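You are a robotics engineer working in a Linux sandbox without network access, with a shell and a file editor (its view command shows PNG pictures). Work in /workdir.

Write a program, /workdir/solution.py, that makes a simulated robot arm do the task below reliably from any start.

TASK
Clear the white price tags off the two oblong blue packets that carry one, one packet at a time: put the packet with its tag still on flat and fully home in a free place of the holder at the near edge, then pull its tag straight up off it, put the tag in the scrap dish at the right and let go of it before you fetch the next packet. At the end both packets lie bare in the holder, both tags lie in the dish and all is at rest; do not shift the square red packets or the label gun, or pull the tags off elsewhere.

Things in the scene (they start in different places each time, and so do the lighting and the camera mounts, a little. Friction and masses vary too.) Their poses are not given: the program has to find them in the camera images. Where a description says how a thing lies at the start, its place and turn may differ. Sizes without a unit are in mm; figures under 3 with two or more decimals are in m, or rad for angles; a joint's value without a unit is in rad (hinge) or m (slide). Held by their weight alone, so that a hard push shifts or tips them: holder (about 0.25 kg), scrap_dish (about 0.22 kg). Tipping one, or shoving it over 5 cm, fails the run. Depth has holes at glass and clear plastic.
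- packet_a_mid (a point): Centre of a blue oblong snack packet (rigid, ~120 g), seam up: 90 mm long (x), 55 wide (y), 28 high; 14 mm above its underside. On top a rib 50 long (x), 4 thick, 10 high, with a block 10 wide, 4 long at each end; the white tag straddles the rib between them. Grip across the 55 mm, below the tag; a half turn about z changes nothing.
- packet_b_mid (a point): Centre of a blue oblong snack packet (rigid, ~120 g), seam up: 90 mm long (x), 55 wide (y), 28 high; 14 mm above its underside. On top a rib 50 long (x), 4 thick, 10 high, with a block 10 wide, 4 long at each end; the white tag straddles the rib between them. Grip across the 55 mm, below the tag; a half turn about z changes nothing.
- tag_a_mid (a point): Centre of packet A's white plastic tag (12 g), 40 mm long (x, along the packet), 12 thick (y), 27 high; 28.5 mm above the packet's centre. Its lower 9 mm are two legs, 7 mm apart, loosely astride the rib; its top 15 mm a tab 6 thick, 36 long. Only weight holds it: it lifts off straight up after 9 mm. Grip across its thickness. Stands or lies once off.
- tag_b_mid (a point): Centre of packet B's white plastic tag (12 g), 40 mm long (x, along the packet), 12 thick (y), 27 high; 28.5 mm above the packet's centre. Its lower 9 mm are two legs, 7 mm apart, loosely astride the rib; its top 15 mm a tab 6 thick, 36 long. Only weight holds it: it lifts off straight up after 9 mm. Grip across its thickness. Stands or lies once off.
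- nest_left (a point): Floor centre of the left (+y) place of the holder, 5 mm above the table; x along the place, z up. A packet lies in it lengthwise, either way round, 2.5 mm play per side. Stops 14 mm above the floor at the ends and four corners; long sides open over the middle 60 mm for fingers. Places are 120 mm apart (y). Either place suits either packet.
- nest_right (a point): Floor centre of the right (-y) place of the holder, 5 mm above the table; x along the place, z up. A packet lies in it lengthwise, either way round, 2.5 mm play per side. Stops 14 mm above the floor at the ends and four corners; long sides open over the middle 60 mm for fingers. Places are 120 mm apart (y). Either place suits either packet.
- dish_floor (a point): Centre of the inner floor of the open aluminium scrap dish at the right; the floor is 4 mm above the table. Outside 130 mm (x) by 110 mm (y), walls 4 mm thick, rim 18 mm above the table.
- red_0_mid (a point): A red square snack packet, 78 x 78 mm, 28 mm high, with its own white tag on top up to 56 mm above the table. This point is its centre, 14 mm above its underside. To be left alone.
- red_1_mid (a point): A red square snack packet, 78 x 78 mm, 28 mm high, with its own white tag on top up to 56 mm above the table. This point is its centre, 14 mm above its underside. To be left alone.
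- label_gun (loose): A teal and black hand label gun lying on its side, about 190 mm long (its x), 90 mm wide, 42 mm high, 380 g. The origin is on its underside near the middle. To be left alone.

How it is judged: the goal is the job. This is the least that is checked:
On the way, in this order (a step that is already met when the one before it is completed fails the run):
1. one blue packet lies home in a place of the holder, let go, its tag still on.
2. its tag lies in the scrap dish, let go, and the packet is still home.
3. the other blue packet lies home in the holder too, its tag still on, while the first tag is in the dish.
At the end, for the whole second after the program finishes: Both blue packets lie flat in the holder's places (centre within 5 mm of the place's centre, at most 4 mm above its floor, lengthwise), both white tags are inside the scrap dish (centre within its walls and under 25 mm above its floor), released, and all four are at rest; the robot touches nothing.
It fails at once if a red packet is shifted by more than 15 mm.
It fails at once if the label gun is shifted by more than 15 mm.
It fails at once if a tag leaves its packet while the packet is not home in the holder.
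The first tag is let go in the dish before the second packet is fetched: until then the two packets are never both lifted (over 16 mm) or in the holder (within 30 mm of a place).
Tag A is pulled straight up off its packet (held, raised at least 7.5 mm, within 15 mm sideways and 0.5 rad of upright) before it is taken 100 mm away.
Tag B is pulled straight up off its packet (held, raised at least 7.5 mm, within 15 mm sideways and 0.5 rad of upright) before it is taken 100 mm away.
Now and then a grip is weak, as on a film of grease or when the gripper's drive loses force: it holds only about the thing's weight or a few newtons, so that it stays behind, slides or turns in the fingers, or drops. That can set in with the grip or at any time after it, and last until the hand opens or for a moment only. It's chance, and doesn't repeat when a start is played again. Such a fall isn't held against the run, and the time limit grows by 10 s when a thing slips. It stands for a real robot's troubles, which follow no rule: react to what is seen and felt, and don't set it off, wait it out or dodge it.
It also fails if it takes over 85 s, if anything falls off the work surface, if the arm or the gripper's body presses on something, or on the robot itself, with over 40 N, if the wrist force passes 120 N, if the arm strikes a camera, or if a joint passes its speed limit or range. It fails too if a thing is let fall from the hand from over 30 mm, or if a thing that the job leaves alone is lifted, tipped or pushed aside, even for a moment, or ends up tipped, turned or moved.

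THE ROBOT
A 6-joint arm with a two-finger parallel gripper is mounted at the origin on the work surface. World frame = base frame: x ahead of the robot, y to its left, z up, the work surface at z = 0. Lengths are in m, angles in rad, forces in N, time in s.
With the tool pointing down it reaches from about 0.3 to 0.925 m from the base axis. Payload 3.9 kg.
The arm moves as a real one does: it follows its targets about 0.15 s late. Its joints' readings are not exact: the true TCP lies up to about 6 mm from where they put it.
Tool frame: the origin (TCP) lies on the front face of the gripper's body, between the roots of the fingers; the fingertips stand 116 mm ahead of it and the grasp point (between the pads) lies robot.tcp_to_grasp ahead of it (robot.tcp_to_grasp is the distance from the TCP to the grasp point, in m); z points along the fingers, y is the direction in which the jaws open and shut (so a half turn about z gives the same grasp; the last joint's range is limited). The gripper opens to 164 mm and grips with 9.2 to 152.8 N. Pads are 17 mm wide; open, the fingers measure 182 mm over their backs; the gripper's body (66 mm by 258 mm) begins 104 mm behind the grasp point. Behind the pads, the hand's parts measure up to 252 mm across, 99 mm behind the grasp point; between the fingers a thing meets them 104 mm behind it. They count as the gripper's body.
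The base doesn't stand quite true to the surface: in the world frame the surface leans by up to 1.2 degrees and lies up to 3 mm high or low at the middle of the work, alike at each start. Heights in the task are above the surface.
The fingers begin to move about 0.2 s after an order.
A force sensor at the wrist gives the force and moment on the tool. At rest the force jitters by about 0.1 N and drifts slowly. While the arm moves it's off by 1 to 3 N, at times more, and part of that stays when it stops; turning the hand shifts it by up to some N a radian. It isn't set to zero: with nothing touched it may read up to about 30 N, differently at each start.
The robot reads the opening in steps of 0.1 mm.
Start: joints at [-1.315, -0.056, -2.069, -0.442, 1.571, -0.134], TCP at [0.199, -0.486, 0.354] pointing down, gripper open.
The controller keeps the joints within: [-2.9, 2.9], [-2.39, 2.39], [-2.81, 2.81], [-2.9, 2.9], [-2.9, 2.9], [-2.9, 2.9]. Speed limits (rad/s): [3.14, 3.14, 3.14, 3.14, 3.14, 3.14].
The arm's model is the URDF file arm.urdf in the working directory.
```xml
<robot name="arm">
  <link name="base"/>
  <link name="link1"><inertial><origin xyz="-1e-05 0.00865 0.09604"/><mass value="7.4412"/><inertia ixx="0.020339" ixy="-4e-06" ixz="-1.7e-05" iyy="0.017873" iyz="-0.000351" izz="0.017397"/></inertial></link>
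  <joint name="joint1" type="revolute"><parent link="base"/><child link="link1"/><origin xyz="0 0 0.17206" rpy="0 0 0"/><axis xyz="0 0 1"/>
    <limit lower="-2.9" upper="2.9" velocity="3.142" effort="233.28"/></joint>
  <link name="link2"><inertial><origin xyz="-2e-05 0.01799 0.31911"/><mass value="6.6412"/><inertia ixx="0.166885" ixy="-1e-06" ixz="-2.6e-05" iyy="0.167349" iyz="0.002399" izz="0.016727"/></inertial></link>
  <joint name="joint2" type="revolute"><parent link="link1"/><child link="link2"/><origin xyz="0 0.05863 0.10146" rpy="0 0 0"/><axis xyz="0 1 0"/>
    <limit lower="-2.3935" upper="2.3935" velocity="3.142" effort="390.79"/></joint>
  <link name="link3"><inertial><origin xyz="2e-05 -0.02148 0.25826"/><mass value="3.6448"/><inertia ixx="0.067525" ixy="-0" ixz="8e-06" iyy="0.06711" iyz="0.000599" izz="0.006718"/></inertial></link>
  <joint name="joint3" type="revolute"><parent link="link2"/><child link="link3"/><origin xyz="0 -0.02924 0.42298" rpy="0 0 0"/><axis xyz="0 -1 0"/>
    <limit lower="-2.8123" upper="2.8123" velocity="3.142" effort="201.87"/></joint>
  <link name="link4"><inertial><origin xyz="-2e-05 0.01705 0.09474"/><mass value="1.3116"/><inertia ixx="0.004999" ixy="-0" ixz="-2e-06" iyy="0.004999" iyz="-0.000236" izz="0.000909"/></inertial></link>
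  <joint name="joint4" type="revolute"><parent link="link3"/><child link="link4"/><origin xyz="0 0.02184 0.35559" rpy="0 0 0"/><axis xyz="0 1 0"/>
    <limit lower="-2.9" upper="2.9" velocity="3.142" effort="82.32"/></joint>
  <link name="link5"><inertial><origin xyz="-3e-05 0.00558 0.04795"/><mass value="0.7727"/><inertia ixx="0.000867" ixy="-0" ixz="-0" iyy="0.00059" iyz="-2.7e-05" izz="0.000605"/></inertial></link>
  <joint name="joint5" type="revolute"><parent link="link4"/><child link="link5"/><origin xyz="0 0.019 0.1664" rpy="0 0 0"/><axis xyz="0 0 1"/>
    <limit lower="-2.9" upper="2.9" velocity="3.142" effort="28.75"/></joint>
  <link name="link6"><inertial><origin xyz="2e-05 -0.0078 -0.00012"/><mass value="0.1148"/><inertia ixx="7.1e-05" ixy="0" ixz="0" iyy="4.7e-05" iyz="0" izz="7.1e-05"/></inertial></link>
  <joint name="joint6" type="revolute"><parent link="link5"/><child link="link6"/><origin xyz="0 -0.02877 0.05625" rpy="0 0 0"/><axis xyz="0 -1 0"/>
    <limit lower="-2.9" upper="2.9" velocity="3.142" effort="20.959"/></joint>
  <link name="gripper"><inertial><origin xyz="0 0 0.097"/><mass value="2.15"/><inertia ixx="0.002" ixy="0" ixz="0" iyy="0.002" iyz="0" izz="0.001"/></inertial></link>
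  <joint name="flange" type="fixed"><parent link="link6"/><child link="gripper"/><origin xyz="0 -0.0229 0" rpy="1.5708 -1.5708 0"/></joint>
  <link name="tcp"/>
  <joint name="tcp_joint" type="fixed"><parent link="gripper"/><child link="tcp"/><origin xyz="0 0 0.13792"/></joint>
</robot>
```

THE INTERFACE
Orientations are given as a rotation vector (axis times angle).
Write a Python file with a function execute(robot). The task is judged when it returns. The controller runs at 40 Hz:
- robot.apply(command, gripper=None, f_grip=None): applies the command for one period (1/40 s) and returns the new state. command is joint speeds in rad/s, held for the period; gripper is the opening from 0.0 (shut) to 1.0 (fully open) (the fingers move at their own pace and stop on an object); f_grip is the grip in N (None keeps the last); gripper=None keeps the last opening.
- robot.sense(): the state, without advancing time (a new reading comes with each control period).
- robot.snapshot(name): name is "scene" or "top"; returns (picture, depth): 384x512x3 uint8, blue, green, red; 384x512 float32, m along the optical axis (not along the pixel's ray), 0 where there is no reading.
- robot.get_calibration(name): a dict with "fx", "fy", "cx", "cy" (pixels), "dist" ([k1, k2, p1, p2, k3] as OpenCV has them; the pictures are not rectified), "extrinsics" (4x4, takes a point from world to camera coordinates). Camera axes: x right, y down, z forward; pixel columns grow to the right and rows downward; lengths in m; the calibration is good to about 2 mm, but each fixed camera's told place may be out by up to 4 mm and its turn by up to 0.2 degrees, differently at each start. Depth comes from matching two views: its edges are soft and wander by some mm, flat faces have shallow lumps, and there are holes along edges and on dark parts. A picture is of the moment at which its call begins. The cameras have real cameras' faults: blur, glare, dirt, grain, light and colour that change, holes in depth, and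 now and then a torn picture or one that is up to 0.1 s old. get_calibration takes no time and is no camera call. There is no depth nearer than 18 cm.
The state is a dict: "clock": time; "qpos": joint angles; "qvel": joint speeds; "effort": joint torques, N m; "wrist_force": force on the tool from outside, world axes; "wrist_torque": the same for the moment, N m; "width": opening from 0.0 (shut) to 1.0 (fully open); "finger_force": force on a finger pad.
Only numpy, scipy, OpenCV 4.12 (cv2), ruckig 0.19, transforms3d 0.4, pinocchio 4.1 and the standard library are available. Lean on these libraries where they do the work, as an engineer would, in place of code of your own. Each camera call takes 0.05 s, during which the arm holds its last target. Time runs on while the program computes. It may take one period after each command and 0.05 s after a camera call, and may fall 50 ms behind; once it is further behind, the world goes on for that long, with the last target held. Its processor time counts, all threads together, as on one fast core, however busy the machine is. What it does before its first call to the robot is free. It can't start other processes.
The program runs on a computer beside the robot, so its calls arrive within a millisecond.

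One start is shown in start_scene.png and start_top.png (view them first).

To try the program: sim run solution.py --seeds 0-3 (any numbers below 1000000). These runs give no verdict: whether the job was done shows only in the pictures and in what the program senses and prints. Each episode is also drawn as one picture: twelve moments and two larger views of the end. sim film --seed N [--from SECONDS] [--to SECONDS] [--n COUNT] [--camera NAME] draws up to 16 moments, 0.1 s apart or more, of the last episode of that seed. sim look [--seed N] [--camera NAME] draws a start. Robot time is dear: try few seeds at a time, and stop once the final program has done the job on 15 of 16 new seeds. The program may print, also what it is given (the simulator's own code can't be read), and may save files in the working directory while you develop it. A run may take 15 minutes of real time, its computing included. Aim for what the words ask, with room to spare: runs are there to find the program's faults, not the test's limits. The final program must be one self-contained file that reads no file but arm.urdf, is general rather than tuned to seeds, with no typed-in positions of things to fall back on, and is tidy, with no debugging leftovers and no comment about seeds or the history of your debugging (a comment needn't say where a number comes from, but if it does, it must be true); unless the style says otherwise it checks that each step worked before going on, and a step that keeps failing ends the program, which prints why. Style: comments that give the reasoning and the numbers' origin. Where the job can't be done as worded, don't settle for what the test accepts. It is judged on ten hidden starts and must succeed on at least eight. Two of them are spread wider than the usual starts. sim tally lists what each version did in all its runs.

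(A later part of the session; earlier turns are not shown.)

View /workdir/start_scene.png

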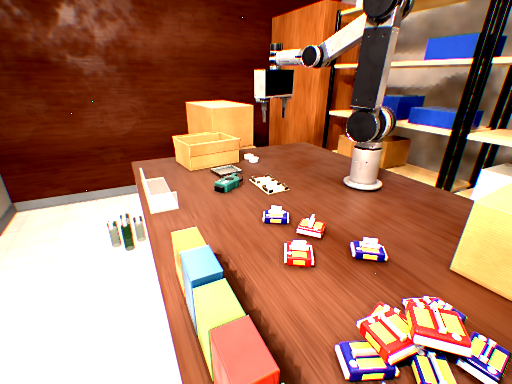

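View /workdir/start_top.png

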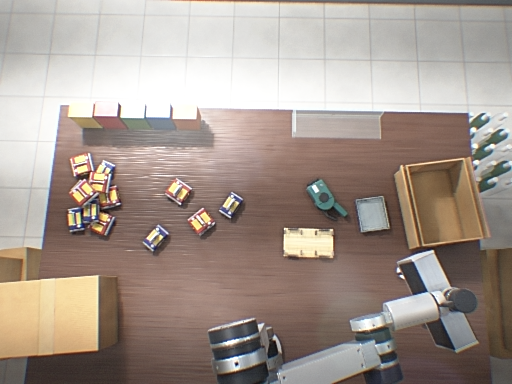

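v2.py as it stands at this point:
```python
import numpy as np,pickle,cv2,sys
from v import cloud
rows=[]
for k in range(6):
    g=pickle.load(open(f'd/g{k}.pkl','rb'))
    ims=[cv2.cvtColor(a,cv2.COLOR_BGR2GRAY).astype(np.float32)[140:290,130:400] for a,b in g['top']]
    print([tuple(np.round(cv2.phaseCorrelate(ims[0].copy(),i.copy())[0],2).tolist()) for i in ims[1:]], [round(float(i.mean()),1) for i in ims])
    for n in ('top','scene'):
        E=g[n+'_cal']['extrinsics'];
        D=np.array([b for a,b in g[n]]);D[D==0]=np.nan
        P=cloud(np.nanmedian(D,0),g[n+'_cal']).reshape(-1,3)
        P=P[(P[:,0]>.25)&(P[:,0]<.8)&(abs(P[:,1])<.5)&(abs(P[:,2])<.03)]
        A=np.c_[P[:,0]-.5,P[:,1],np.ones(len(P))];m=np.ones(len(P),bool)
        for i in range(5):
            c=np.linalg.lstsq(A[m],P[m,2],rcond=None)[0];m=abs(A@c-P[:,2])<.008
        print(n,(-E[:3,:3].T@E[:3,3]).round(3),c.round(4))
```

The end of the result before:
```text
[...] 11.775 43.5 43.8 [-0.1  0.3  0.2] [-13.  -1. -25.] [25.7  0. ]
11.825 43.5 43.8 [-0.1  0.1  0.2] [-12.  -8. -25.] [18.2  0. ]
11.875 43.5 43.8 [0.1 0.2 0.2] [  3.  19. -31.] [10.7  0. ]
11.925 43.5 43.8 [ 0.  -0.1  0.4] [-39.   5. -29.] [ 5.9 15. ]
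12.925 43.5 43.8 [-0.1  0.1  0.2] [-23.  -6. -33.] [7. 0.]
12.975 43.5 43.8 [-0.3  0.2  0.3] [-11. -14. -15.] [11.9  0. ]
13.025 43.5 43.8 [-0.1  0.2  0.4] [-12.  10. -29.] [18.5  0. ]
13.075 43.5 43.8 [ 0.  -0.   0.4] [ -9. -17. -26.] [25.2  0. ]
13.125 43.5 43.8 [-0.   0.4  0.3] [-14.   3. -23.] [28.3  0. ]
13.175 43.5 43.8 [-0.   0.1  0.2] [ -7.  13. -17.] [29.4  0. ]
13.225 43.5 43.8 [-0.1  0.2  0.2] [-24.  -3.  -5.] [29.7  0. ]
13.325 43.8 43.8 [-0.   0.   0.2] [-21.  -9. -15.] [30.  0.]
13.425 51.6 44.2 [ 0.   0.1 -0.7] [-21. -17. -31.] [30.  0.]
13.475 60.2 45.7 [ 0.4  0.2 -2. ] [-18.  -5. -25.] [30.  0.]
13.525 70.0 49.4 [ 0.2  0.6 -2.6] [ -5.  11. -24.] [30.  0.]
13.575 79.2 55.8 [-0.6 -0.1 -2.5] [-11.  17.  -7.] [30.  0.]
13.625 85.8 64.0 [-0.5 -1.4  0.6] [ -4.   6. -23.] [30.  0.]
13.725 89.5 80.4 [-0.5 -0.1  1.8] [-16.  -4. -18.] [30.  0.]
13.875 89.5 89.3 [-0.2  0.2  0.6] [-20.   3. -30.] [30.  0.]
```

```bash
cd /workdir; cat > v5.py <<'E'
import numpy as np,pickle,cv2
g=pickle.load(open('d/g0.pkl','rb'));L,top,sc=pickle.load(open('log.pkl','rb'))
def cloud(dep,c):
    v,u=np.mgrid[:384,:512]
    P=np.stack([(u-c['cx'])/c['fx']*dep,(v-c['cy'])/c['fy']*dep,dep],-1)
    E=c['extrinsics'];return (P-E[:3,3])@E[:3,:3]
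col=lambda z,a,b:cv2.applyColorMap(np.clip(np.nan_to_num((z-a)/(b-a)*255),0,255).astype(np.uint8),cv2.COLORMAP_TURBO)
D=np.array([b for a,b in g['top']]);D[D==0]=np.nan;d=np.nanmean(D,0)
bl=lambda a:cv2.GaussianBlur(np.nan_to_num(a),(0,0),2)
z=cloud(d,g['top_cal'])[...,2]
cv2.imwrite('a.png',cv2.resize(np.vstack([np.hstack([col(z,-.02,.3),col(bl(d-top[1]),-.02,.02)]),np.hstack([col(bl(D[0]-D[7]),-.02,.02),top[0]])]),None,fx=1.6,fy=1.6))
print(z[160:240,395:480].max(), np.nanpercentile(z[160:240,395:480],95),np.nanmedian(z[290:340,10:80]))
E
python3 v5.py 2>/dev/null
```

View /workdir/a.png

```text
nan 0.13378202541230255 0.2047872367667795
```

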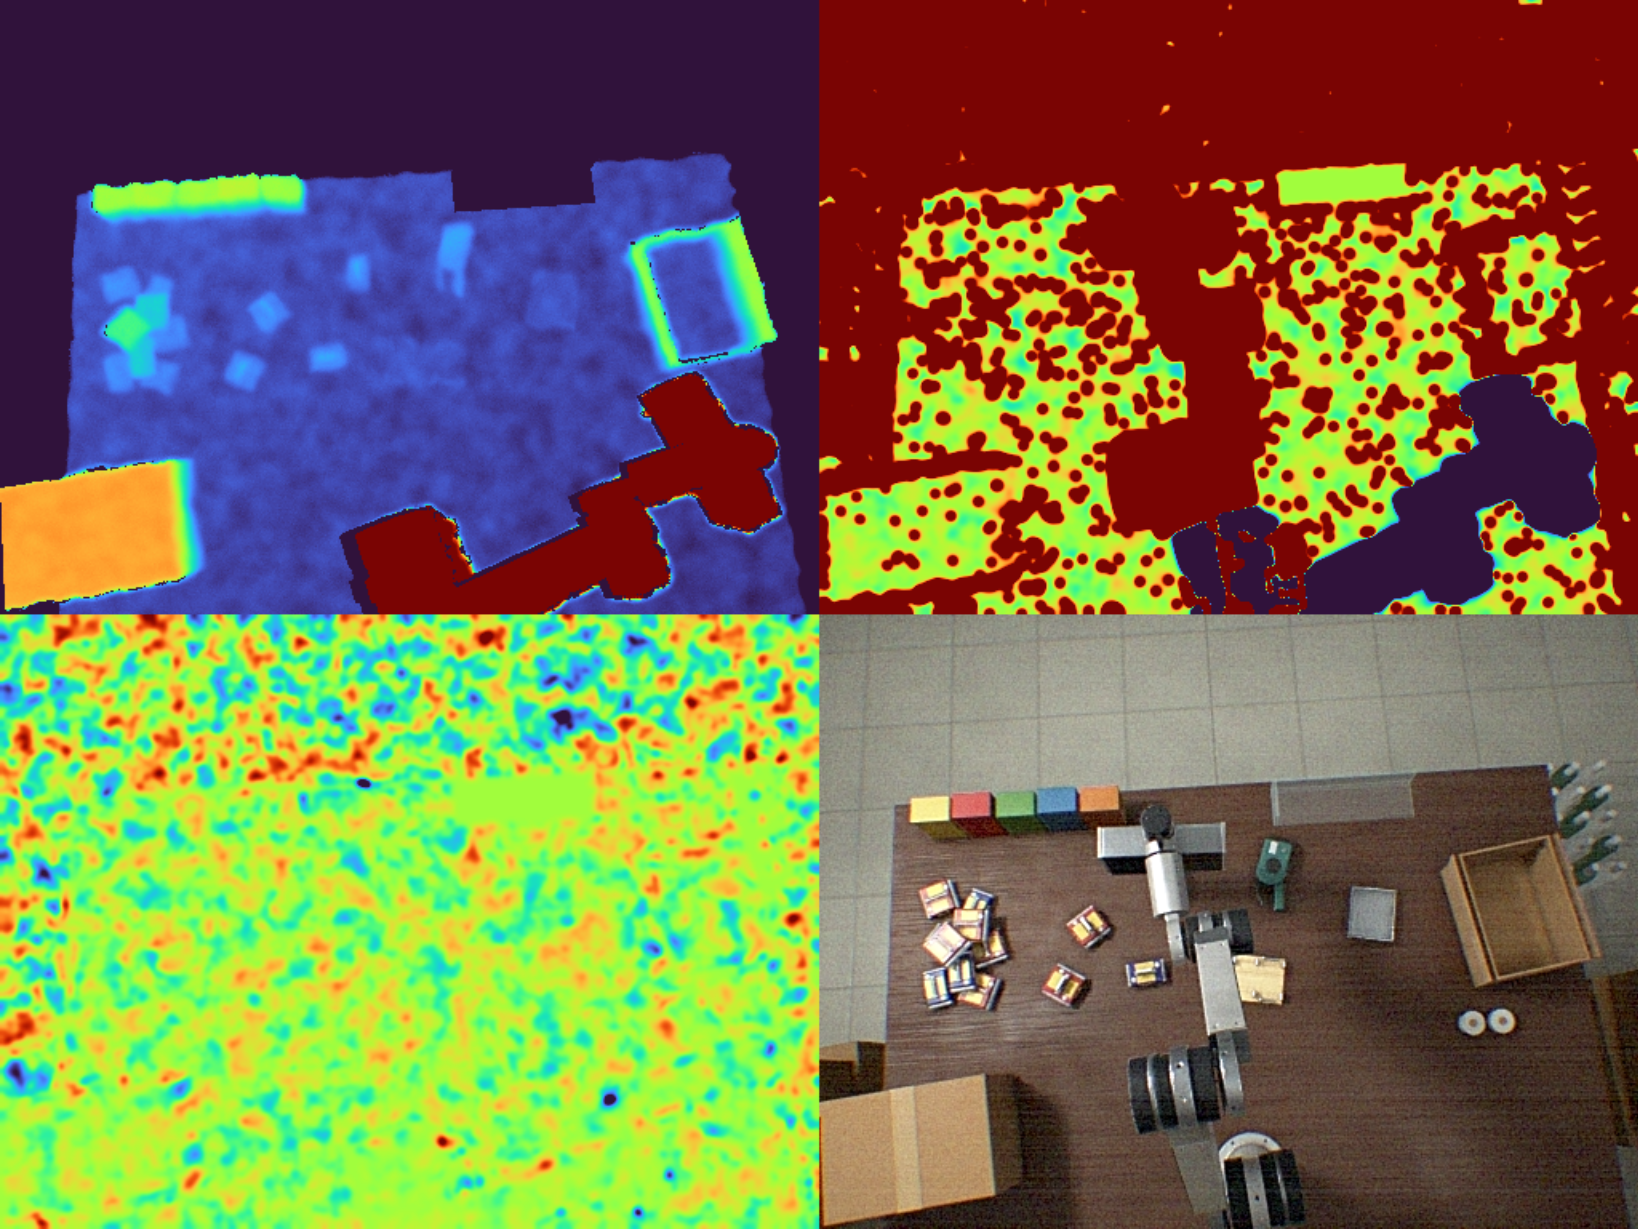

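```bash
cd /workdir; cat > solution.py <<'E'
"""Seat two tagged packets in the holder, pull their tags and put these in the dish.

Camera and arm together may be out by a centimetre; a place has 2.5 mm of play. So each
packet is first set down beside the holder. One picture then shows both packet and place,
and the hand grips again at the very pose at which it let go and moves by their difference,
in which those errors cancel. All heights that matter are found by touch.

Lengths are in m, except in the picture models (mm). Everything is reckoned in the frame of
the table (z = 0 on it). A thing's pose is (x, y, yaw). The hand's pose is (x, y, z, yaw)
of the fingertips, pointing down; its jaws close across the direction yaw.
"""
from collections import namedtuple

import cv2
import numpy as np
import pinocchio as pin
import ruckig
from scipy import ndimage, sparse
from scipy.sparse.csgraph import dijkstra

# From the task description.
DT = 1 / 40
FULL_OPENING = 0.164
FINGER_LENGTH = 0.116
REACH = (0.32, 0.88)         # 0.3 to 0.925, less a margin
PACKET_WIDTH = 0.055
TAB_THICKNESS = 0.006
PLACE_OFFSET = 0.060         # from the holder's centre
PLACE_FLOOR = 0.005
STOP_TOP = 0.019             # 14 mm above the place's floor; the dish's rim is 1 mm lower
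DISH_FLOOR = 0.004

# Half sizes of the footprints. The holder's was measured in the top camera's pictures.
PACKET_HALF = (0.045, 0.0275)
HOLDER_HALF = (0.055, 0.095)
DISH_HALF = (0.065, 0.055)
TAG_HALF = (0.020, 0.0135)

GRIP_HEIGHT = 0.004          # tips above a packet's underside: the pads centre on its mass
TAB_HEIGHT = 0.044           # tips above that underside, 3 mm above the tag's shoulder
TAG_PULL = 0.017             # the tag is free after 9 mm
TRAVEL_HEIGHT = 0.100        # the tallest loose thing is a tag in the holder, 61 mm
PACKET_FORCE = 35.0          # N; ample for 1.3 N of weight, and keeps it level at a touch
TAG_FORCE = 15.0
PACKET_RADIUS = 0.072        # half diagonal 53 mm, plus hand-eye and depth-edge errors
TAG_RADIUS = 0.040
TOUCH_SPEED = 0.012          # m/s; with the arm's lag and 17 N/mm this peaks near 20 N
TOUCH_FORCE = 4.0            # N; above the 1 to 3 N that the sensor is off while moving
TRIES = 6

# The overhead map covers the arm's reach; a cell is about one pixel of the top camera.
CELL = 0.004
MAP_X, MAP_Y = np.meshgrid(np.arange(0.1, 1.0, CELL), np.arange(-0.8, 0.8, CELL), indexing="ij")
MAP_XY = np.dstack([MAP_X, MAP_Y])
MAP_RANGE = np.hypot(MAP_X, MAP_Y)


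class Failure(Exception):
    """The job cannot go on; the message says why."""


class Slip(Exception):
    """The thing in the hand has left the fingers."""


def rot(yaw):
    c, s = np.cos(yaw), np.sin(yaw)
    return np.array([[c, -s], [s, c]])


def to_local(xy, pose):
    return (xy - pose[:2]) @ rot(pose[2])


def shifted(pose, dx, dy):
    return np.r_[pose[:2] + rot(pose[2]) @ [dx, dy], pose[2]]


def distance(a, b):
    return np.linalg.norm(a[:2] - b[:2])


def half_turns(yaw, near=0.0):
    """The yaw, give or take half turns, that is closest to `near`."""
    return near + (yaw - near + np.pi / 2) % np.pi - np.pi / 2


def hand_yaw(pose):
    """Of the two equal grips, the one that keeps the last joint near its middle."""
    return half_turns(pose[2], np.arctan2(pose[1], pose[0]))


def inside(xy, pose, half, margin=0.0):
    return (np.abs(to_local(xy, pose)) < np.add(half, margin)).all(axis=-1)


def on_map(grid, xy):
    index = np.rint((np.asarray(xy)[..., :2] - MAP_XY[0, 0]) / CELL).astype(int)
    index = np.clip(index, 0, np.array(grid.shape) - 1)
    return grid[index[..., 0], index[..., 1]]


def clearance(blocked):
    return cv2.distanceTransform((~blocked).astype(np.uint8), cv2.DIST_L2, 5) * CELL


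# ---------------------------------------------------------------------------------------
# Picture models. A model is a stack of level rectangles, painted bottom up:
# (material, x, y, half length, half width, z), in mm. Several at different heights stand
# for a box's sides. Each material's colour is fitted anew in every picture, so light and
# shadow matter little. Sizes that the task doesn't give (print, crimps, plate, stops)
# were fitted to pictures of the top camera.

def packet_layers(tagged):
    layers = [(("crimp", s), 42.3 * s, 0, 2.9, 27.5, z) for s in (1, -1) for z in (15, 19)]
    layers += [("side", 0, 0, 36.8, 25.3, z) for z in (3, 15)]
    layers += [("body", 0, 0, 36.8, 25.3, 27)]
    for s in (1, -1):
        layers += [(("label", s), 0, 16.2 * s, 23.7, 8.2, 28),
                   (("dot", s), 30.2 * s, 14.1 * s, 5.1, 5.1, 28)]
    layers += [("rib", 0, 0, 25, 2, z) for z in (30, 34, 38)]
    layers += [("rib", 23 * s, 0, 2, 5, z) for s in (1, -1) for z in (32, 38)]
    if tagged:
        layers += [("legs", 0, 0, 20, 6, z) for z in (30, 36)] + [("tag", 0, 0, 20, 6, 41)]
        layers += [("tab", 0, 0, 18, 3, z) for z in (44, 50)] + [("tip", 0, 0, 18, 3, 56)]
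    return layers


def holder_layers():
    layers = [("plate", 0, 0, 55, 95.2, z) for z in (1, 5)]
    for y in (60, -60):
        for s in (1, -1):
            layers += [(("face", s), 49.5 * s, y, 3, 21.3, z) for z in (7, 13)]
            layers += [(("stop", s, y), 49.5 * s, y, 3, 21.3, 19)]
            for side in (y + 32, y - 32):
                layers += [(("face", side), 39 * s, side, 8.3, 3.5, 11),
                           (("stop", side), 39 * s, side, 8.3, 3.5, 19)]
    return layers


def dish_layers():
    return [("wall", 0, 0, 65, 55, 1), ("rim", 0, 0, 65, 55, 18),
            ("wall", 0, 0, 61, 51, 18), ("floor", 0, 0, 60, 50, 8)]


# Rough colours (blue, green, red), for the coarse search only; other parts are white.
PAINT = {"table": (75, 85, 120), "side": (130, 60, 60), "body": (140, 70, 70),
         "label": (120, 215, 230), "plate": (185, 230, 245), "face": (170, 190, 200),
         "stop": (170, 190, 200), "wall": (170, 165, 160), "floor": (195, 190, 185)}


def features(picture):
    """Brightness, and blue against red, which tells blue, grey and cream from the wood."""
    blue, green, red = cv2.split(picture.astype(np.float32))
    return green, blue - red


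class Model:
    """A thing's layers, and its plan view at every tenth degree for the coarse search."""

    def __init__(self, layers, half, level):
        self.layers, self.half, self.level = layers, half, level
        cells = int((np.hypot(*half) + 0.012) / CELL)
        axis = np.arange(-cells, cells + 1) * CELL
        xy = np.dstack(np.meshgrid(axis, axis, indexing="ij"))
        self.templates = []
        for yaw in np.radians(np.arange(-90, 90, 10)):
            local = xy @ rot(yaw) * 1000
            plan = np.full(xy.shape[:2] + (3,), PAINT["table"], np.float32)
            for material, x, y, half_x, half_y, _ in layers:
                name = material if isinstance(material, str) else material[0]
                cover = (np.clip((half_x - abs(local[..., 0] - x)) / 4 + 0.5, 0, 1)
                         * np.clip((half_y - abs(local[..., 1] - y)) / 4 + 0.5, 0, 1))
                plan += cover[..., None] * (np.array(PAINT.get(name, (240,) * 3)) - plan)
            # Only the thing and a rim of table count, with zero mean and unit norm.
            mask = inside(xy, np.array([0, 0, yaw]), half, 0.010).astype(np.float32)
            parts = [(f - f[mask > 0].mean()) * mask for f in features(plan)]
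            self.templates.append((yaw, mask, [p / np.linalg.norm(p) for p in parts]))


PACKET = Model(packet_layers(True), PACKET_HALF, 0.028)
BARE_PACKET = Model(packet_layers(False), PACKET_HALF, 0.028)
HOLDER = Model(holder_layers(), HOLDER_HALF, 0.005)
DISH = Model(dish_layers(), DISH_HALF, 0.012)


class Camera:
    """The top camera, placed in the table's frame. Its lens is told as undistorted."""

    def __init__(self, robot):
        self.robot = robot
        calibration = robot.get_calibration("top")
        self.focal = np.array([calibration["fx"], calibration["fy"]])
        self.centre = np.array([calibration["cx"], calibration["cy"]])
        self.pose = pin.SE3(np.array(calibration["extrinsics"], float)).inverse()
        self.table = None

    def project(self, xy, z):
        points = np.concatenate([xy, np.full(xy.shape[:-1] + (1,), z)], axis=-1)
        seen = (points - self.pose.translation) @ self.pose.rotation
        return seen[..., :2] / seen[..., 2:] * self.focal + self.centre

    def rays(self, u, v):
        plane = (np.dstack([u, v]) - self.centre) / self.focal
        return np.dstack([plane, np.ones(u.shape)]) @ self.pose.rotation.T

    def look(self, frames=5):
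        """The median of a few pictures is rid of grain and of a torn or stale one."""
        pictures, depths = zip(*(self.robot.snapshot("top") for _ in range(frames)))
        picture = np.sort(pictures, axis=0)[frames // 2]
        total = cv2.GaussianBlur(np.sum(depths, axis=0), (0, 0), 0.8)
        count = cv2.GaussianBlur(np.sum(np.array(depths) > 0, axis=0, dtype=np.float32), (0, 0), 0.8)
        depth = np.where(count > 0.5, total / np.maximum(count, 0.5), np.nan)
        if self.table is None:
            self.find_table(depth)
        return View(self, picture, self.pose.translation[2] + depth * self.rise)

    def find_table(self, depth):
        """Fit a plane to the table within reach and make it the frame of all that follows."""
        pixels = np.meshgrid(np.arange(depth.shape[1]), np.arange(depth.shape[0]))
        points = (self.pose.translation + self.rays(*pixels) * depth[..., None])[::3, ::3]
        points = points[(points[..., 0] > 0.25) & (np.hypot(points[..., 0], points[..., 1]) < 0.8)]
        terms = np.c_[points[:, :2], np.ones(len(points))]
        plane = np.zeros(3)
        for band in (0.03, 0.015, 0.009, 0.009):
            flat = np.abs(terms @ plane - points[:, 2]) < band
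            if flat.sum() < 500:
                raise Failure("the top camera does not show the table")
            plane = np.linalg.lstsq(terms[flat], points[flat, 2], rcond=None)[0]
        lean = pin.exp3(np.array([plane[1], -plane[0], 0.0]))
        self.table = pin.SE3(lean, np.array([0.0, 0.0, plane[2]]))
        self.pose = self.table.inverse() * self.pose
        self.rise = self.rays(*pixels)[..., 2]


Fit = namedtuple("Fit", "pose error colours")


class View:
    """One look at the table: the picture, and a map of heights."""

    def __init__(self, camera, picture, heights):
        self.camera, self.picture = camera, picture
        # Mapped at a packet's height; what can't be seen counts as tall.
        self.height = self.plan(np.nan_to_num(heights, nan=0.2).astype(np.float32), 0.02, 0.2)
        # The lumps in the depth reach about 12 mm, so a real thing must peak well above.
        labels, _ = ndimage.label(self.height > 0.013)
        peaks = np.unique(labels[self.height > 0.023])
        self.tall = np.isin(labels, peaks) | (self.height < -0.03)

    def plan(self, image, z, border=0):
        pixels = self.camera.project(MAP_XY, z).astype(np.float32)
        return cv2.remap(image, pixels, None, cv2.INTER_LINEAR, borderValue=border)

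    def search(self, model, region, count):
        """The best few (score, pose) in a region of the map, by normalised correlation."""
        pad = model.templates[0][1].shape[0] // 2
        rows, cols = np.nonzero(region)
        if not len(rows):
            return []
        window = np.s_[max(rows.min() - pad, 0):rows.max() + pad + 1,
                       max(cols.min() - pad, 0):cols.max() + pad + 1]
        parts = [f - f.mean() for f in features(self.plan(self.picture, model.level)[window])]
        scores = []
        for _, mask, templates in model.templates:
            score = 0
            for part, template in zip(parts, templates):
                spread = (cv2.filter2D(part * part, -1, mask)
                          - cv2.filter2D(part, -1, mask) ** 2 / mask.sum())
                # A floor of 5 grey levels keeps plain wood from matching by chance.
                score += cv2.filter2D(part, -1, template) / np.sqrt(spread + 25 * mask.sum())
            scores.append(score / len(parts))
        best, turn = np.max(scores, axis=0) * region[window], np.argmax(scores, axis=0)
        found = []
        for _ in range(count):
            cell = np.unravel_index(best.argmax(), best.shape)
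            pose = np.r_[MAP_XY[window][cell], model.templates[turn[cell]][0]]
            found.append((best[cell], pose))
            best[inside(MAP_XY[window], pose, model.half, 0.015)] = 0
        return found

    def fit(self, model, pose, z=0.0, hidden=()):
        """Refine a pose to a fraction of a pixel. `hidden` are packets lying on the thing."""
        patch = Patch(self, model, pose, z, hidden)
        unit = np.array([0.001, 0.001, 0.001 / max(model.half)])  # each moves an edge 1 mm
        for _ in range(12):
            misfit, colours = patch.compare(pose)
            slopes = [(patch.compare(pose + 0.3 * d)[0] - misfit) / 0.3 for d in np.diag(unit)]
            step = -np.linalg.lstsq(np.transpose(slopes), misfit, rcond=None)[0]
            pose = pose + 1.3 * step * unit  # the model's soft edges make the steps fall short
            if np.abs(step).max() < 0.05:
                break
        return Fit(pose, misfit.std(), colours)


class Patch:
    """The pixels around a thing, and their comparison with its model seen in perspective."""

    def __init__(self, view, model, pose, z, hidden):
        camera, self.layers = view.camera, model.layers
        half = np.add(model.half, 0.011)
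        corners = pose[:2] + half * [[1, 1], [1, -1], [-1, 1], [-1, -1]] @ rot(pose[2]).T
        pixels = np.vstack([camera.project(corners, z + h) for h in (0.0, 0.03)])
        u0, v0 = np.maximum(np.floor(pixels.min(axis=0)).astype(int), 0)
        u1, v1 = np.ceil(pixels.max(axis=0)).astype(int)
        picture = view.picture[v0:v1, u0:u1]
        self.size = picture.shape[1::-1]
        # Four rays to a pixel, each as its point at the thing's base and its slope.
        rays = camera.rays(*np.meshgrid(u0 - 0.25 + np.arange(2 * self.size[0]) / 2,
                                        v0 - 0.25 + np.arange(2 * self.size[1]) / 2))
        self.slope = rays[..., :2] / rays[..., 2:]
        self.base = camera.pose.translation[:2] + self.slope * (z - camera.pose.translation[2])
        middle = (self.base + self.slope * 0.014)[::2, ::2]
        self.used = inside(middle, pose, half)
        for packet in hidden:
            self.used &= ~inside(middle, packet, PACKET_HALF, 0.004)
        self.observed = picture[self.used].astype(float)
        # The table's shade may vary around the thing, which takes up its shadow.
        local = to_local(middle[self.used], pose) / half
        angle = np.arctan2(local[:, 1], local[:, 0])
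        self.shades = np.column_stack(
            [np.ones_like(angle)] + [f(k * angle) for k in (1, 2, 3) for f in (np.sin, np.cos)])

    def compare(self, pose):
        x0, y0 = np.moveaxis(to_local(self.base, pose) * 1000, -1, 0).astype(np.float32, "C")
        dx, dy = np.moveaxis(self.slope @ rot(pose[2]), -1, 0).astype(np.float32, "C")
        free, shares = np.ones_like(x0), {}
        for material, x, y, half_x, half_y, z in reversed(self.layers):
            share = (free * np.clip((half_x - abs(x0 + dx * z - x)) / 2 + 0.5, 0, 1)
                     * np.clip((half_y - abs(y0 + dy * z - y)) / 2 + 0.5, 0, 1))
            shares[material] = shares.get(material, 0) + share
            free = free - share
        columns = [cv2.resize(cv2.GaussianBlur(s, (0, 0), 0.7), self.size,
                              interpolation=cv2.INTER_AREA)[self.used]
                   for s in (*shares.values(), free)]
        terms = np.column_stack(columns[:-1] + [self.shades * columns[-1][:, None]])
        mean = self.observed.mean(axis=0)
        # A little damping gives a material that is out of sight the mean colour.
        colours = np.linalg.solve(terms.T @ terms + 0.02 * np.eye(terms.shape[1]),
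                                  terms.T @ (self.observed - mean))
        misfit = (terms @ colours + mean - self.observed).ravel() / self.observed.std()
        return misfit, dict(zip(shares, colours + mean))


class Routes:
    """Cheapest ways from a point to everywhere, for a load of a given radius."""

    STRIDE = 3  # map cells to a node

    def __init__(self, start, room, radius):
        self.start = start[:2]
        coarse = np.s_[::self.STRIDE, ::self.STRIDE]
        self.xy = MAP_XY[coarse].reshape(-1, 2)
        # A squeeze costs more the tighter it is, so a gap is taken down its middle.
        toll = 1 + 400 * np.clip(radius + 0.015 - room[coarse], 0, None)
        toll[(MAP_RANGE[coarse] < REACH[0]) | (MAP_RANGE[coarse] > REACH[1])] += 200
        node = np.arange(toll.size).reshape(toll.shape)
        a = np.concatenate([n.ravel() for n in (node[:-1], node[:, :-1], node[:-1, :-1], node[:-1, 1:])])
        b = np.concatenate([n.ravel() for n in (node[1:], node[:, 1:], node[1:, 1:], node[1:, :-1])])
        cost = np.linalg.norm(self.xy[a] - self.xy[b], axis=1) * (toll.flat[a] + toll.flat[b]) / 2
        graph = sparse.csr_matrix((cost, (a, b)), shape=(toll.size, toll.size))
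        self.cost, self.before = dijkstra(graph, False, self.node(start), return_predecessors=True)

    def node(self, point):
        return np.linalg.norm(self.xy - point[:2], axis=1).argmin()

    def to(self, goal):
        nodes = [self.node(goal)]
        while self.before[nodes[-1]] >= 0:
            nodes.append(self.before[nodes[-1]])
        way = np.vstack([self.start, self.xy[nodes[::-1]][1:-1], goal[:2]])
        for _ in range(8):  # round off the grid's corners; the ends stay
            way[1:-1] = (way[:-2] + 2 * way[1:-1] + way[2:]) / 4
        return way


class Arm:
    """Moves the hand by its own running target, which the real arm follows 0.15 s late."""

    def __init__(self, robot, table):
        self.robot, self.table = robot, table
        self.model = pin.buildModelFromUrdf("arm.urdf")
        self.data = self.model.createData()
        self.tcp = self.model.getFrameId("tcp")
        self.state = robot.sense()
        self.q = np.array(self.state["qpos"])
        self.parking = self.q.copy()  # at the start the arm is clear of the camera's view
        self.pose = self.forward(self.q)
        self.opening, self.force = FULL_OPENING, PACKET_FORCE
        self.held = None  # while a thing is held: the width below which it must be gone

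    @property
    def width(self):
        return self.state["width"] * FULL_OPENING

    def forward(self, q):
        pin.framesForwardKinematics(self.model, self.data, q)
        tool = self.table.actInv(self.data.oMf[self.tcp])
        return np.r_[tool.translation + FINGER_LENGTH * tool.rotation[:, 2],
                     np.arctan2(tool.rotation[1, 0], tool.rotation[0, 0])]

    def inverse(self, pose, q):
        down = pin.rpy.rpyToMatrix(np.pi, 0.0, pose[3])
        goal = self.table * pin.SE3(down, pose[:3] + [0, 0, FINGER_LENGTH])
        for _ in range(40):
            pin.framesForwardKinematics(self.model, self.data, q)
            error = pin.log6(self.data.oMf[self.tcp].actInv(goal)).vector
            if np.abs(error).max() < 1e-6:
                break
            jacobian = pin.computeFrameJacobian(self.model, self.data, q, self.tcp, pin.LOCAL)
            step = np.linalg.solve(jacobian, error)
            q = q + step * min(1.0, 0.3 / np.abs(step).max())
        if np.abs(error).max() > 1e-4 or (np.abs(q) > self.model.upperPositionLimit - 0.03).any():
            raise Failure(f"the hand cannot reach {np.round(pose, 3)}")
        return q

    def command(self, q):
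        speeds = np.clip((q - self.q) / DT, -2.8, 2.8)  # the limit is 3.14 rad/s
        self.state = self.robot.apply(speeds, self.opening / FULL_OPENING, self.force)
        self.q = self.q + speeds * DT

    def step(self, pose):
        self.pose = np.array(pose)
        self.command(self.inverse(self.pose, self.q))

    def slipped(self):
        return self.held is not None and self.width < self.held

    def wait(self, seconds):
        for _ in range(round(seconds / DT)):
            self.command(self.q)
            if self.slipped():
                raise Slip

    @staticmethod
    def profile(start, goal, speed, acceleration):
        """A jerk-limited straight move from rest to rest, as a function of time."""
        n = len(start)
        order = ruckig.InputParameter(n)
        order.current_position, order.target_position = start, goal
        order.max_velocity, order.max_acceleration = [speed] * n, [acceleration] * n
        order.max_jerk = [10 * acceleration] * n
        order.synchronization = ruckig.Synchronization.Phase
        move = ruckig.Trajectory(n)
        ruckig.Ruckig(n).calculate(order, move)
        return move.duration, lambda t: np.array(move.at_time(min(t, move.duration))[0])

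    def swing(self, q):
        """A quick move of the empty hand in joint space, which arcs round the base."""
        duration, at = self.profile(self.q, q, 1.7, 4.5)
        for t in np.arange(DT, duration + DT, DT):
            self.command(at(t))
        self.pose = self.forward(self.q)

    def follow(self, poses, speed):
        """Move the hand along a chain of poses; brake if the load slips out."""
        poses = np.vstack([self.pose, poses])
        # A radian of yaw counts as 0.2 m, which keeps the wrist below 2 rad/s.
        lengths = np.linalg.norm(np.diff(poses, axis=0) * [1, 1, 1, 0.2], axis=1)
        marks = np.r_[0, np.cumsum(lengths + 1e-9)]
        duration, at = self.profile([0.0], [marks[-1]], speed, 1.2)
        t, rate = 0.0, 1.0
        while t < duration and rate > 0:
            t += rate * DT
            self.step([np.interp(at(t)[0], marks, column) for column in poses.T])
            if self.slipped():
                rate -= 0.25
        if self.slipped():
            raise Slip

    def to_height(self, z, speed=0.25):
        self.follow(np.r_[self.pose[:2], z, self.pose[3]], speed)

    def carry(self, way, yaw, speed):
        """Follow a way at the present height, turning evenly to the given yaw."""
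        turn = np.linspace(self.pose[3], yaw, len(way))
        self.follow(np.column_stack([way, np.full(len(way), self.pose[2]), turn]), speed)

    def rise(self):
        if self.pose[2] < TRAVEL_HEIGHT:
            self.to_height(TRAVEL_HEIGHT, 0.35)

    def hover(self, xy, yaw, opening):
        self.rise()
        self.opening = opening
        pose = np.r_[xy[:2], TRAVEL_HEIGHT, yaw]
        guess = self.parking.copy()
        guess[0] += np.arctan2(xy[1], xy[0]) - np.arctan2(*self.forward(self.parking)[1::-1])
        self.swing(self.inverse(pose, guess))
        self.pose = pose
        self.wait(0.1)
        self.await_opening()

    def park(self):
        self.rise()
        self.swing(self.parking)
        self.wait(0.15)

    def touch(self, lowest):
        """Creep down until something is felt; stay there and return that height, or None."""
        self.wait(0.3)  # the last move's inertia fades from the force reading
        readings = []
        while self.pose[2] > lowest:
            self.step(self.pose - [0, 0, TOUCH_SPEED * DT, 0])
            if self.slipped():
                raise Slip
            readings.append(self.state["wrist_force"][2])
            # The first readings are still free: the arm starts four periods late.
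            if readings[-1] - np.median(readings[:4]) > TOUCH_FORCE:
                z = self.forward(np.array(self.state["qpos"]))[2]
                self.step(np.r_[self.pose[:2], z + 0.0002, self.pose[3]])
                return z
        return None

    def await_opening(self):
        for _ in range(round(1.5 / DT)):
            if abs(self.width - self.opening) < 0.003:
                return
            self.command(self.q)
        raise Failure("the fingers do not reach the opening asked for")

    def grip(self, opening, force):
        """Close towards `opening` until the fingers stand still; return their width."""
        self.opening, self.force = opening, force
        widths = []
        for _ in range(round(1.8 / DT)):
            self.command(self.q)
            widths.append(self.width)
            # They start 0.2 s late, so standing still only counts after 0.4 s.
            if len(widths) > 16 and np.ptp(widths[-5:]) < 0.0002:
                break
        # Empty fingers end up at `opening`, or 0.5 mm when shut.
        self.held = opening + 0.003 if self.width > opening + 0.003 else None
        return self.width

    def release(self, opening):
        self.held, self.opening = None, opening
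        self.await_opening()


class Job:
    def __init__(self, robot):
        self.robot = robot
        self.camera = Camera(robot)
        self.view = self.camera.look(7)
        self.arm = Arm(robot, self.camera.table)
        self.holder = self.find_flat(HOLDER, "holder")
        self.dish = self.find_flat(DISH, "scrap dish", self.holder)
        self.waiting = self.find_packets()
        self.seated = []                # poses of the packets that lie in the holder
        self.touches = []               # (x, y, z) at which the fingertips met the table
        self.hand_offset = np.zeros(2)  # hand less camera position of the last staged packet

    def say(self, text):
        print(f"{self.robot.sense()['clock']:5.1f} s  {text}")

    # ----- seeing -----

    def find_flat(self, model, name, holder=None):
        """The holder or the dish: the best match that has nothing tall on it."""
        region = (clearance(self.view.tall) > 0.045) & (MAP_RANGE > 0.3) & (MAP_RANGE < REACH[1])
        if holder is not None:
            region &= ~inside(MAP_XY, holder, HOLDER_HALF, 0.04)
        for score, pose in self.view.search(model, region, 1):
            if score > 0.35:
                return self.view.fit(model, self.view.fit(model, pose).pose).pose
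        raise Failure(f"the {name} is not to be seen")

    def packets_in(self, region, count):
        """Blue packets in a region, best match first."""
        raised = ndimage.uniform_filter(self.view.height, 7)
        region = region & (raised > 0.02) & (raised < 0.075)
        for score, pose in self.view.search(PACKET, region, count):
            if score > 0.4:
                z = PLACE_FLOOR if inside(pose[:2], self.holder, HOLDER_HALF) else 0.0
                yield self.view.fit(PACKET, pose, z)

    def find_packets(self):
        """The two blue packets with a tag. Those without one lie in a heap."""
        ranked = []
        for fit in self.packets_in((MAP_RANGE > 0.3) & (MAP_RANGE < 0.925), 5):
            around = (inside(MAP_XY, fit.pose, PACKET_HALF, 0.025)
                      & ~inside(MAP_XY, fit.pose, PACKET_HALF, 0.012))
            crowding = self.view.tall[around].mean()
            if crowding < 0.3 and self.has_tag(fit.pose, 0.0):
                ranked.append((fit.error + crowding, fit.pose))
        if len(ranked) < 2:
            raise Failure(f"{len(ranked)} tagged blue packets are to be seen, not two")
        return [pose for _, pose in sorted(ranked, key=lambda entry: entry[0])[:2]]

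    def has_tag(self, packet, z):
        """A tag hides the blue beside the rib, which spoils the bare model's match."""
        errors = [Patch(self.view, model, packet, z, ()).compare(packet)[0].std()
                  for model in (PACKET, BARE_PACKET)]
        return errors[1] > 1.1 * errors[0]

    def look(self):
        self.arm.park()
        self.view = self.camera.look()

    def find_again(self, near):
        """The packet in work, near where it was let go or else wherever it has fallen."""
        for radius in (0.025, 0.25):
            region = np.linalg.norm(MAP_XY - near[:2], axis=-1) < radius
            for other in self.waiting + self.seated:
                region &= ~inside(MAP_XY, other, PACKET_HALF, 0.015)
            for fit in self.packets_in(region, 1):
                if fit.error < 0.55:
                    self.holder = self.view.fit(HOLDER, self.holder, 0.0, self.seated + [fit.pose]).pose
                    return fit.pose
        raise Failure("the packet in work is not to be seen lying seam up")

    def place(self, side):
        return shifted(self.holder, 0.0, side * PLACE_OFFSET)

    def is_home(self, packet, side):
        """Within the play of 2.5 mm, with 1.5 mm for the measurement."""
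        place = self.place(side)
        return (inside(packet[:2], place, (0.004, 0.004))
                and abs(half_turns(packet[2] - place[2])) < 0.1)

    def obstacles(self, packet):
        """Maps of the tall things, less the given packet, and of the holder and the dish."""
        tall = self.view.tall & ~inside(MAP_XY, packet, PACKET_HALF, 0.014)
        # What the packet's blurred edge leaves of itself is low.
        labels, _ = ndimage.label(tall)
        tall = np.isin(labels, np.unique(labels[tall & (np.abs(self.view.height) > 0.02)]))
        low = inside(MAP_XY, self.holder, HOLDER_HALF) | inside(MAP_XY, self.dish, DISH_HALF)
        return tall, low

    # ----- feeling -----

    def table_height(self, xy):
        """The table's height as the arm reckons it, and how far that may be out."""
        if not self.touches:
            return 0.0, 0.013  # 6 mm for the arm, 7 mm for the camera
        nearest = min(self.touches, key=lambda touch: distance(touch, xy))
        return nearest[2], 0.003 + 0.012 * distance(nearest, xy)  # 0.7 degrees of lean

    def feel_floor(self, highest=0.0):
        """Touch down with open fingers, on the table or on what may stand `highest` on it."""
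        arm = self.arm
        table, doubt = self.table_height(arm.pose)
        arm.to_height(table + doubt + highest)
        z = arm.touch(table - doubt - 0.006)
        if z is None:
            raise Failure("the fingers do not meet the table")
        if not highest:
            self.touches.append(np.r_[arm.pose[:2], z])
        return z

    # ----- packets -----

    def grip_packet(self, xy, yaw, opening):
        """Grip a packet just above the floor; return that floor's height."""
        arm = self.arm
        arm.hover(xy, yaw, opening)
        fingers = [shifted(np.r_[xy[:2], yaw], 0.0, s * (opening / 2 + 0.005))[:2] for s in (1, -1)]
        cramped = (inside(np.array(fingers), self.holder, HOLDER_HALF, 0.018).any()
                   or inside(np.array(fingers), self.dish, DISH_HALF, 0.018).any())
        floor = self.feel_floor(STOP_TOP if cramped else 0.0)
        arm.to_height(floor + GRIP_HEIGHT)
        # Told to stop 6 mm short, the jaws grip with full force all the same, and cannot
        # snap shut on the tag should the packet slip out.
        width = arm.grip(PACKET_WIDTH - 0.006, PACKET_FORCE)
        if abs(width - PACKET_WIDTH) > 0.003:
            self.say(f"the jaws closed to {width * 1000:.1f} mm, not on a packet")
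            raise Slip
        return floor

    def set_down(self, expected):
        """Lower the packet on to the table and let go; return the hand's pose."""
        arm = self.arm
        arm.to_height(min(arm.pose[2], expected), 0.08)
        if arm.touch(expected - 0.045) is None:
            raise Failure("the packet does not meet the table")
        arm.release(PACKET_WIDTH + 0.020)
        return arm.pose.copy()

    @staticmethod
    def lift_for(way, tall, low):
        """Carry no higher than the things beside the way demand, so that a fall is short."""
        if on_map(clearance(tall), way).min() < PACKET_RADIUS:
            return 0.072  # over a tag, 56 mm
        if on_map(clearance(low), way).min() < PACKET_RADIUS - 0.008:
            return STOP_TOP + 0.010
        return 0.012

    def staging_way(self, packet, side):
        """The way to a free spot close to the place, and the lift that it needs."""
        tall, low = self.obstacles(packet)
        room = clearance(tall | low)
        routes = Routes(packet, room, PACKET_RADIUS)
        # The error of the last hop grows with its length, so that weighs most.
        hop = np.linalg.norm(routes.xy - self.place(side)[:2], axis=1)
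        reach = np.linalg.norm(routes.xy, axis=1)
        free = ((on_map(room, routes.xy) > PACKET_RADIUS)
                & (on_map(clearance(tall), routes.xy) > PACKET_RADIUS + 0.008)
                & (reach > REACH[0]) & (reach < REACH[1]))
        if not free.any():
            raise Failure("there is no room to set the packet down")
        spot = routes.xy[np.where(free, hop + 0.03 * routes.cost, np.inf).argmin()]
        way = routes.to(spot)
        return way, self.lift_for(way, tall, low)

    def stage(self, packet, side):
        """Bring the packet beside the holder, in line with it; return the hand's last pose."""
        arm = self.arm
        way, lift = self.staging_way(packet, side)
        # 15 mm a side is more than camera and arm are out together.
        self.grip_packet(packet, hand_yaw(packet), PACKET_WIDTH + 0.030)
        gripped = arm.pose[2]
        arm.to_height(gripped + lift, 0.15)
        arm.wait(0.1)
        arm.carry(way, hand_yaw(np.r_[way[-1], self.holder[2]]), 0.3)
        arm.wait(0.1)
        return self.set_down(gripped + 0.003 + 0.012 * distance(way[0], way[-1]))

    def insert(self, packet, side, hand):
        """Take the staged packet to its place. Returns whether it went home; if not, it has
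        been put back where it was."""
        arm, place = self.arm, self.place(side)
        turn = half_turns(place[2] - packet[2])
        goal = place[:2] + (hand[:2] - packet[:2])
        tall, _ = self.obstacles(packet)
        way = Routes(packet, clearance(tall), PACKET_RADIUS).to(place)
        lift = max(self.lift_for(way, tall, tall), STOP_TOP + 0.010)
        way = way + (hand[:2] - packet[:2])

        gripped = self.grip_packet(hand, hand[3], PACKET_WIDTH + 0.020) + GRIP_HEIGHT
        arm.to_height(gripped + lift, 0.15)
        arm.wait(0.1)
        arm.carry(way, hand[3] + turn, 0.2)
        arm.wait(0.1)
        # The four further aims widen the 5 mm window to 9 mm each way.
        for aim in ((0, 0), (1, 1), (1, -1), (-1, -1), (-1, 1)):
            xy = goal + rot(place[2]) @ aim * 0.002
            arm.follow(np.r_[xy, gripped + STOP_TOP + 0.004, arm.pose[3]], 0.08)
            z = arm.touch(gripped - 0.003)
            if z is None:
                raise Failure("the packet does not meet the holder")
            self.say(f"the packet touches {(z - gripped) * 1000:.1f} mm above the table")
            if abs(z - gripped - PLACE_FLOOR) < 0.0025:
                arm.release(PACKET_WIDTH + 0.016)
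                self.floor = z - GRIP_HEIGHT
                return True
            if abs(z - gripped - STOP_TOP) > 0.003:
                break  # neither floor nor stop: it has shifted in the fingers
            arm.to_height(gripped + STOP_TOP + 0.004)
        arm.to_height(max(gripped + lift, z + 0.016), 0.15)
        arm.wait(0.1)
        arm.carry(way[::-1], hand[3], 0.2)
        arm.wait(0.1)
        self.set_down(gripped + max(z - gripped - PLACE_FLOOR, 0.004))
        return False

    def grip_tab(self):
        """Grip the tag's tab. Only if the packet is down on the floor of its place do the
        fingers pass above the tag's thicker part, so the width proves that it is home."""
        self.arm.to_height(self.floor + TAB_HEIGHT)
        self.arm.wait(0.1)
        width = self.arm.grip(0.0, TAG_FORCE)
        if abs(width - TAB_THICKNESS) < 0.002:
            return True
        self.say(f"the jaws closed to {width * 1000:.1f} mm, not on the tab")
        self.arm.release(0.036)
        return False

    def hover_over_tab(self, packet):
        self.arm.hover(packet[:2] + self.hand_offset, hand_yaw(packet), 0.036)

    def seat(self, packet, side):
        """Get the packet home; ends with the fingers on its tab."""
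        arm, hand = self.arm, None
        for _ in range(TRIES):
            try:
                if hand is None:
                    hand = self.stage(packet, side)
                elif self.insert(packet, side, hand):
                    if self.grip_tab():
                        return packet
                    hand = None
            except Slip:
                self.say("the packet is not in the hand")
                arm.release(PACKET_WIDTH + 0.020)
                hand = None
            let_go = arm.pose
            self.look()
            packet = self.find_again(let_go)
            if self.is_home(packet, side) and self.touches:  # it has fallen into place
                self.floor = self.table_height(packet)[0] + PLACE_FLOOR
                self.hover_over_tab(packet)
                if self.grip_tab():
                    return packet
            if hand is not None:
                # Gripping again must not move it, and the pads must stay between the stops.
                in_hand = to_local(packet[:2], hand[[0, 1, 3]])
                if (np.abs(in_hand) < 0.016).all() and abs(half_turns(packet[2] - hand[3])) < 0.05:
                    self.hand_offset = hand[:2] - packet[:2]
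                    self.say(f"the packet is staged, {np.round(in_hand * 1000, 1)} mm from the hand")
                else:
                    hand = None
        raise Failure("the packet will not go home in the holder")

    # ----- tags -----

    def drop_off(self, spot, yaw, tall, lift, tips):
        """Lift the held tag straight up and stand it in the dish; `tips` is how far the
        fingertips are above its lowest point."""
        arm = self.arm
        goal = spot[:2] + self.hand_offset
        room = clearance(tall)
        way = Routes(arm.pose, room, TAG_RADIUS).to(goal)
        table, doubt = self.table_height(goal)
        crowded = on_map(room, way).min() < TAG_RADIUS
        # Over a tag (56 mm) where the way is tight, else over the stops and the rim.
        height = table + tips + (0.068 if crowded else STOP_TOP + 0.012)
        arm.to_height(max(arm.pose[2] + lift, height), 0.06 if lift else 0.15)
        arm.wait(0.15)
        arm.carry(way, hand_yaw(np.r_[goal, yaw]), 0.3)
        arm.wait(0.1)
        expected = table + DISH_FLOOR + tips
        arm.to_height(expected + doubt + 0.002, 0.1)
        if arm.touch(expected - doubt - 0.008) is None:
            raise Failure("the tag does not meet the floor of the dish")
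        arm.release(arm.width + 0.012)

    def scrap_tag(self, staged, side, spot):
        """Take the gripped tag to the dish, and fetch it again if it slips."""
        arm, before = self.arm, self.view
        tall, _ = self.obstacles(staged)
        packet, loose = self.place(side), None
        for attempt in range(TRIES):
            lost_at = None
            try:
                if loose is not None:
                    self.rescue_tag(loose, spot, attempt)
                elif attempt == 0 or self.grip_tab():
                    # The tab's grip is 15 mm above the tag's feet.
                    self.drop_off(spot, self.dish[2] + np.pi / 2, tall, TAG_PULL, 0.015)
                else:
                    raise Slip
            except Slip:
                self.say("the tag is not in the hand")
                lost_at = arm.pose
                arm.release(0.030)
            self.look()
            packet = self.find_again(packet)
            if not self.is_home(packet, side):
                raise Failure("the packet is no longer home in the holder")
            loose = self.find_loose_tag(before, packet, spot)
            if loose is not None:
                self.say(f"a tag lies outside the dish at {np.round(loose, 3)}")
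            elif self.has_tag(packet, PLACE_FLOOR):
                self.say("the tag is still on the packet")
                self.hover_over_tab(packet)
            elif lost_at is None or inside(lost_at[:2], self.dish, DISH_HALF, 0.06):
                return packet
            else:
                raise Failure("the fallen tag is not to be seen")
        raise Failure("the tag keeps slipping from the fingers")

    def find_loose_tag(self, before, packet, spot):
        return None

    def rescue_tag(self, tag, spot, attempt):
        pass

    def run(self):
        # The far place comes first, so that no tag is carried over a seated packet.
        sides = sorted((1, -1), key=lambda side: -distance(self.place(side), self.dish))
        # First the packet with the lower carry, else the nearer: it may be in the other's way.
        self.waiting.sort(key=lambda packet: (self.staging_way(packet, sides[0])[1],
                                              distance(packet, self.holder)))
        # 56 mm apart, the first tag (27 mm high) can topple without reaching the second.
        for side, along in zip(sides, (0.028, -0.028)):
            packet = self.waiting.pop(0)
            if self.seated:
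                packet = self.find_again(packet)
            staged = self.seat(packet, side)
            self.say("the packet is home")
            self.seated.append(self.scrap_tag(staged, side, shifted(self.dish, along, 0.0)))
            self.say("its tag is in the dish")


def execute(robot):
    cv2.setNumThreads(1)  # all threads' time counts, so more only add overhead
    try:
        Job(robot).run()
        print("Done: both packets lie bare in the holder and both tags in the dish.")
    except Failure as reason:
        print(f"Stopped: {reason}.")
E
cat > off.py <<'E'
import pickle,sys,time,glob,numpy as np,cv2
import solution as S
cv2.setNumThreads(1)
class R:
    def __init__(s,g):s.g=g;s.i=0
    def get_calibration(s,n):return s.g['top_cal']
    def snapshot(s,n):s.i+=1;return s.g['top'][s.i%len(s.g['top'])]
    def sense(s):return s.g['s']
o=S.View.search
def se(self,m,r,c):
    t=time.time();f=o(self,m,r,max(c,2));print('  search %.2fs'%(time.time()-t),[(round(float(a),2),p.round(2).tolist()) for a,p in f]);return f[:c]
S.View.search=se
of=S.View.fit
def fi(self,m,p,*a):
    t=time.time();f=of(self,m,p,*a);x=''
    if m is S.PACKET: x=S.Patch(self,S.BARE_PACKET,f.pose,0,()).compare(f.pose)[0].std()/f.error,[f.colours[k].round() for k in('legs','tag','tab','tip','body')]
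    print('  fit %.2fs'%(time.time()-t),f.pose.round(4),round(f.error,3),x);return f
S.View.fit=fi
T=[]
for k in range(6):
    g=pickle.load(open(f'd/g{k}.pkl','rb'));t=time.time();j=S.Job(R(g));print(k,time.time()-t)
    im=j.view.plan(j.view.picture,.02);im[j.view.tall]//=2
    for p,side in zip(j.waiting,(1,-1)):
        t=time.time();w,l=j.staging_way(p,side);print('   lift',l,time.time()-t)
        for q in w: im[tuple(np.rint((q-S.MAP_XY[0,0])/S.CELL).astype(int))]=(0,255,0) if l<.05 else (0,0,255)
    T.append(im[::-1,::-1])
cv2.imwrite('a.png',cv2.resize(np.vstack([np.hstack(T[i:i+2]) for i in(0,2,4)]),None,fx=2.2,fy=2.2))
E
OMP_NUM_THREADS=1 python3 off.py
```

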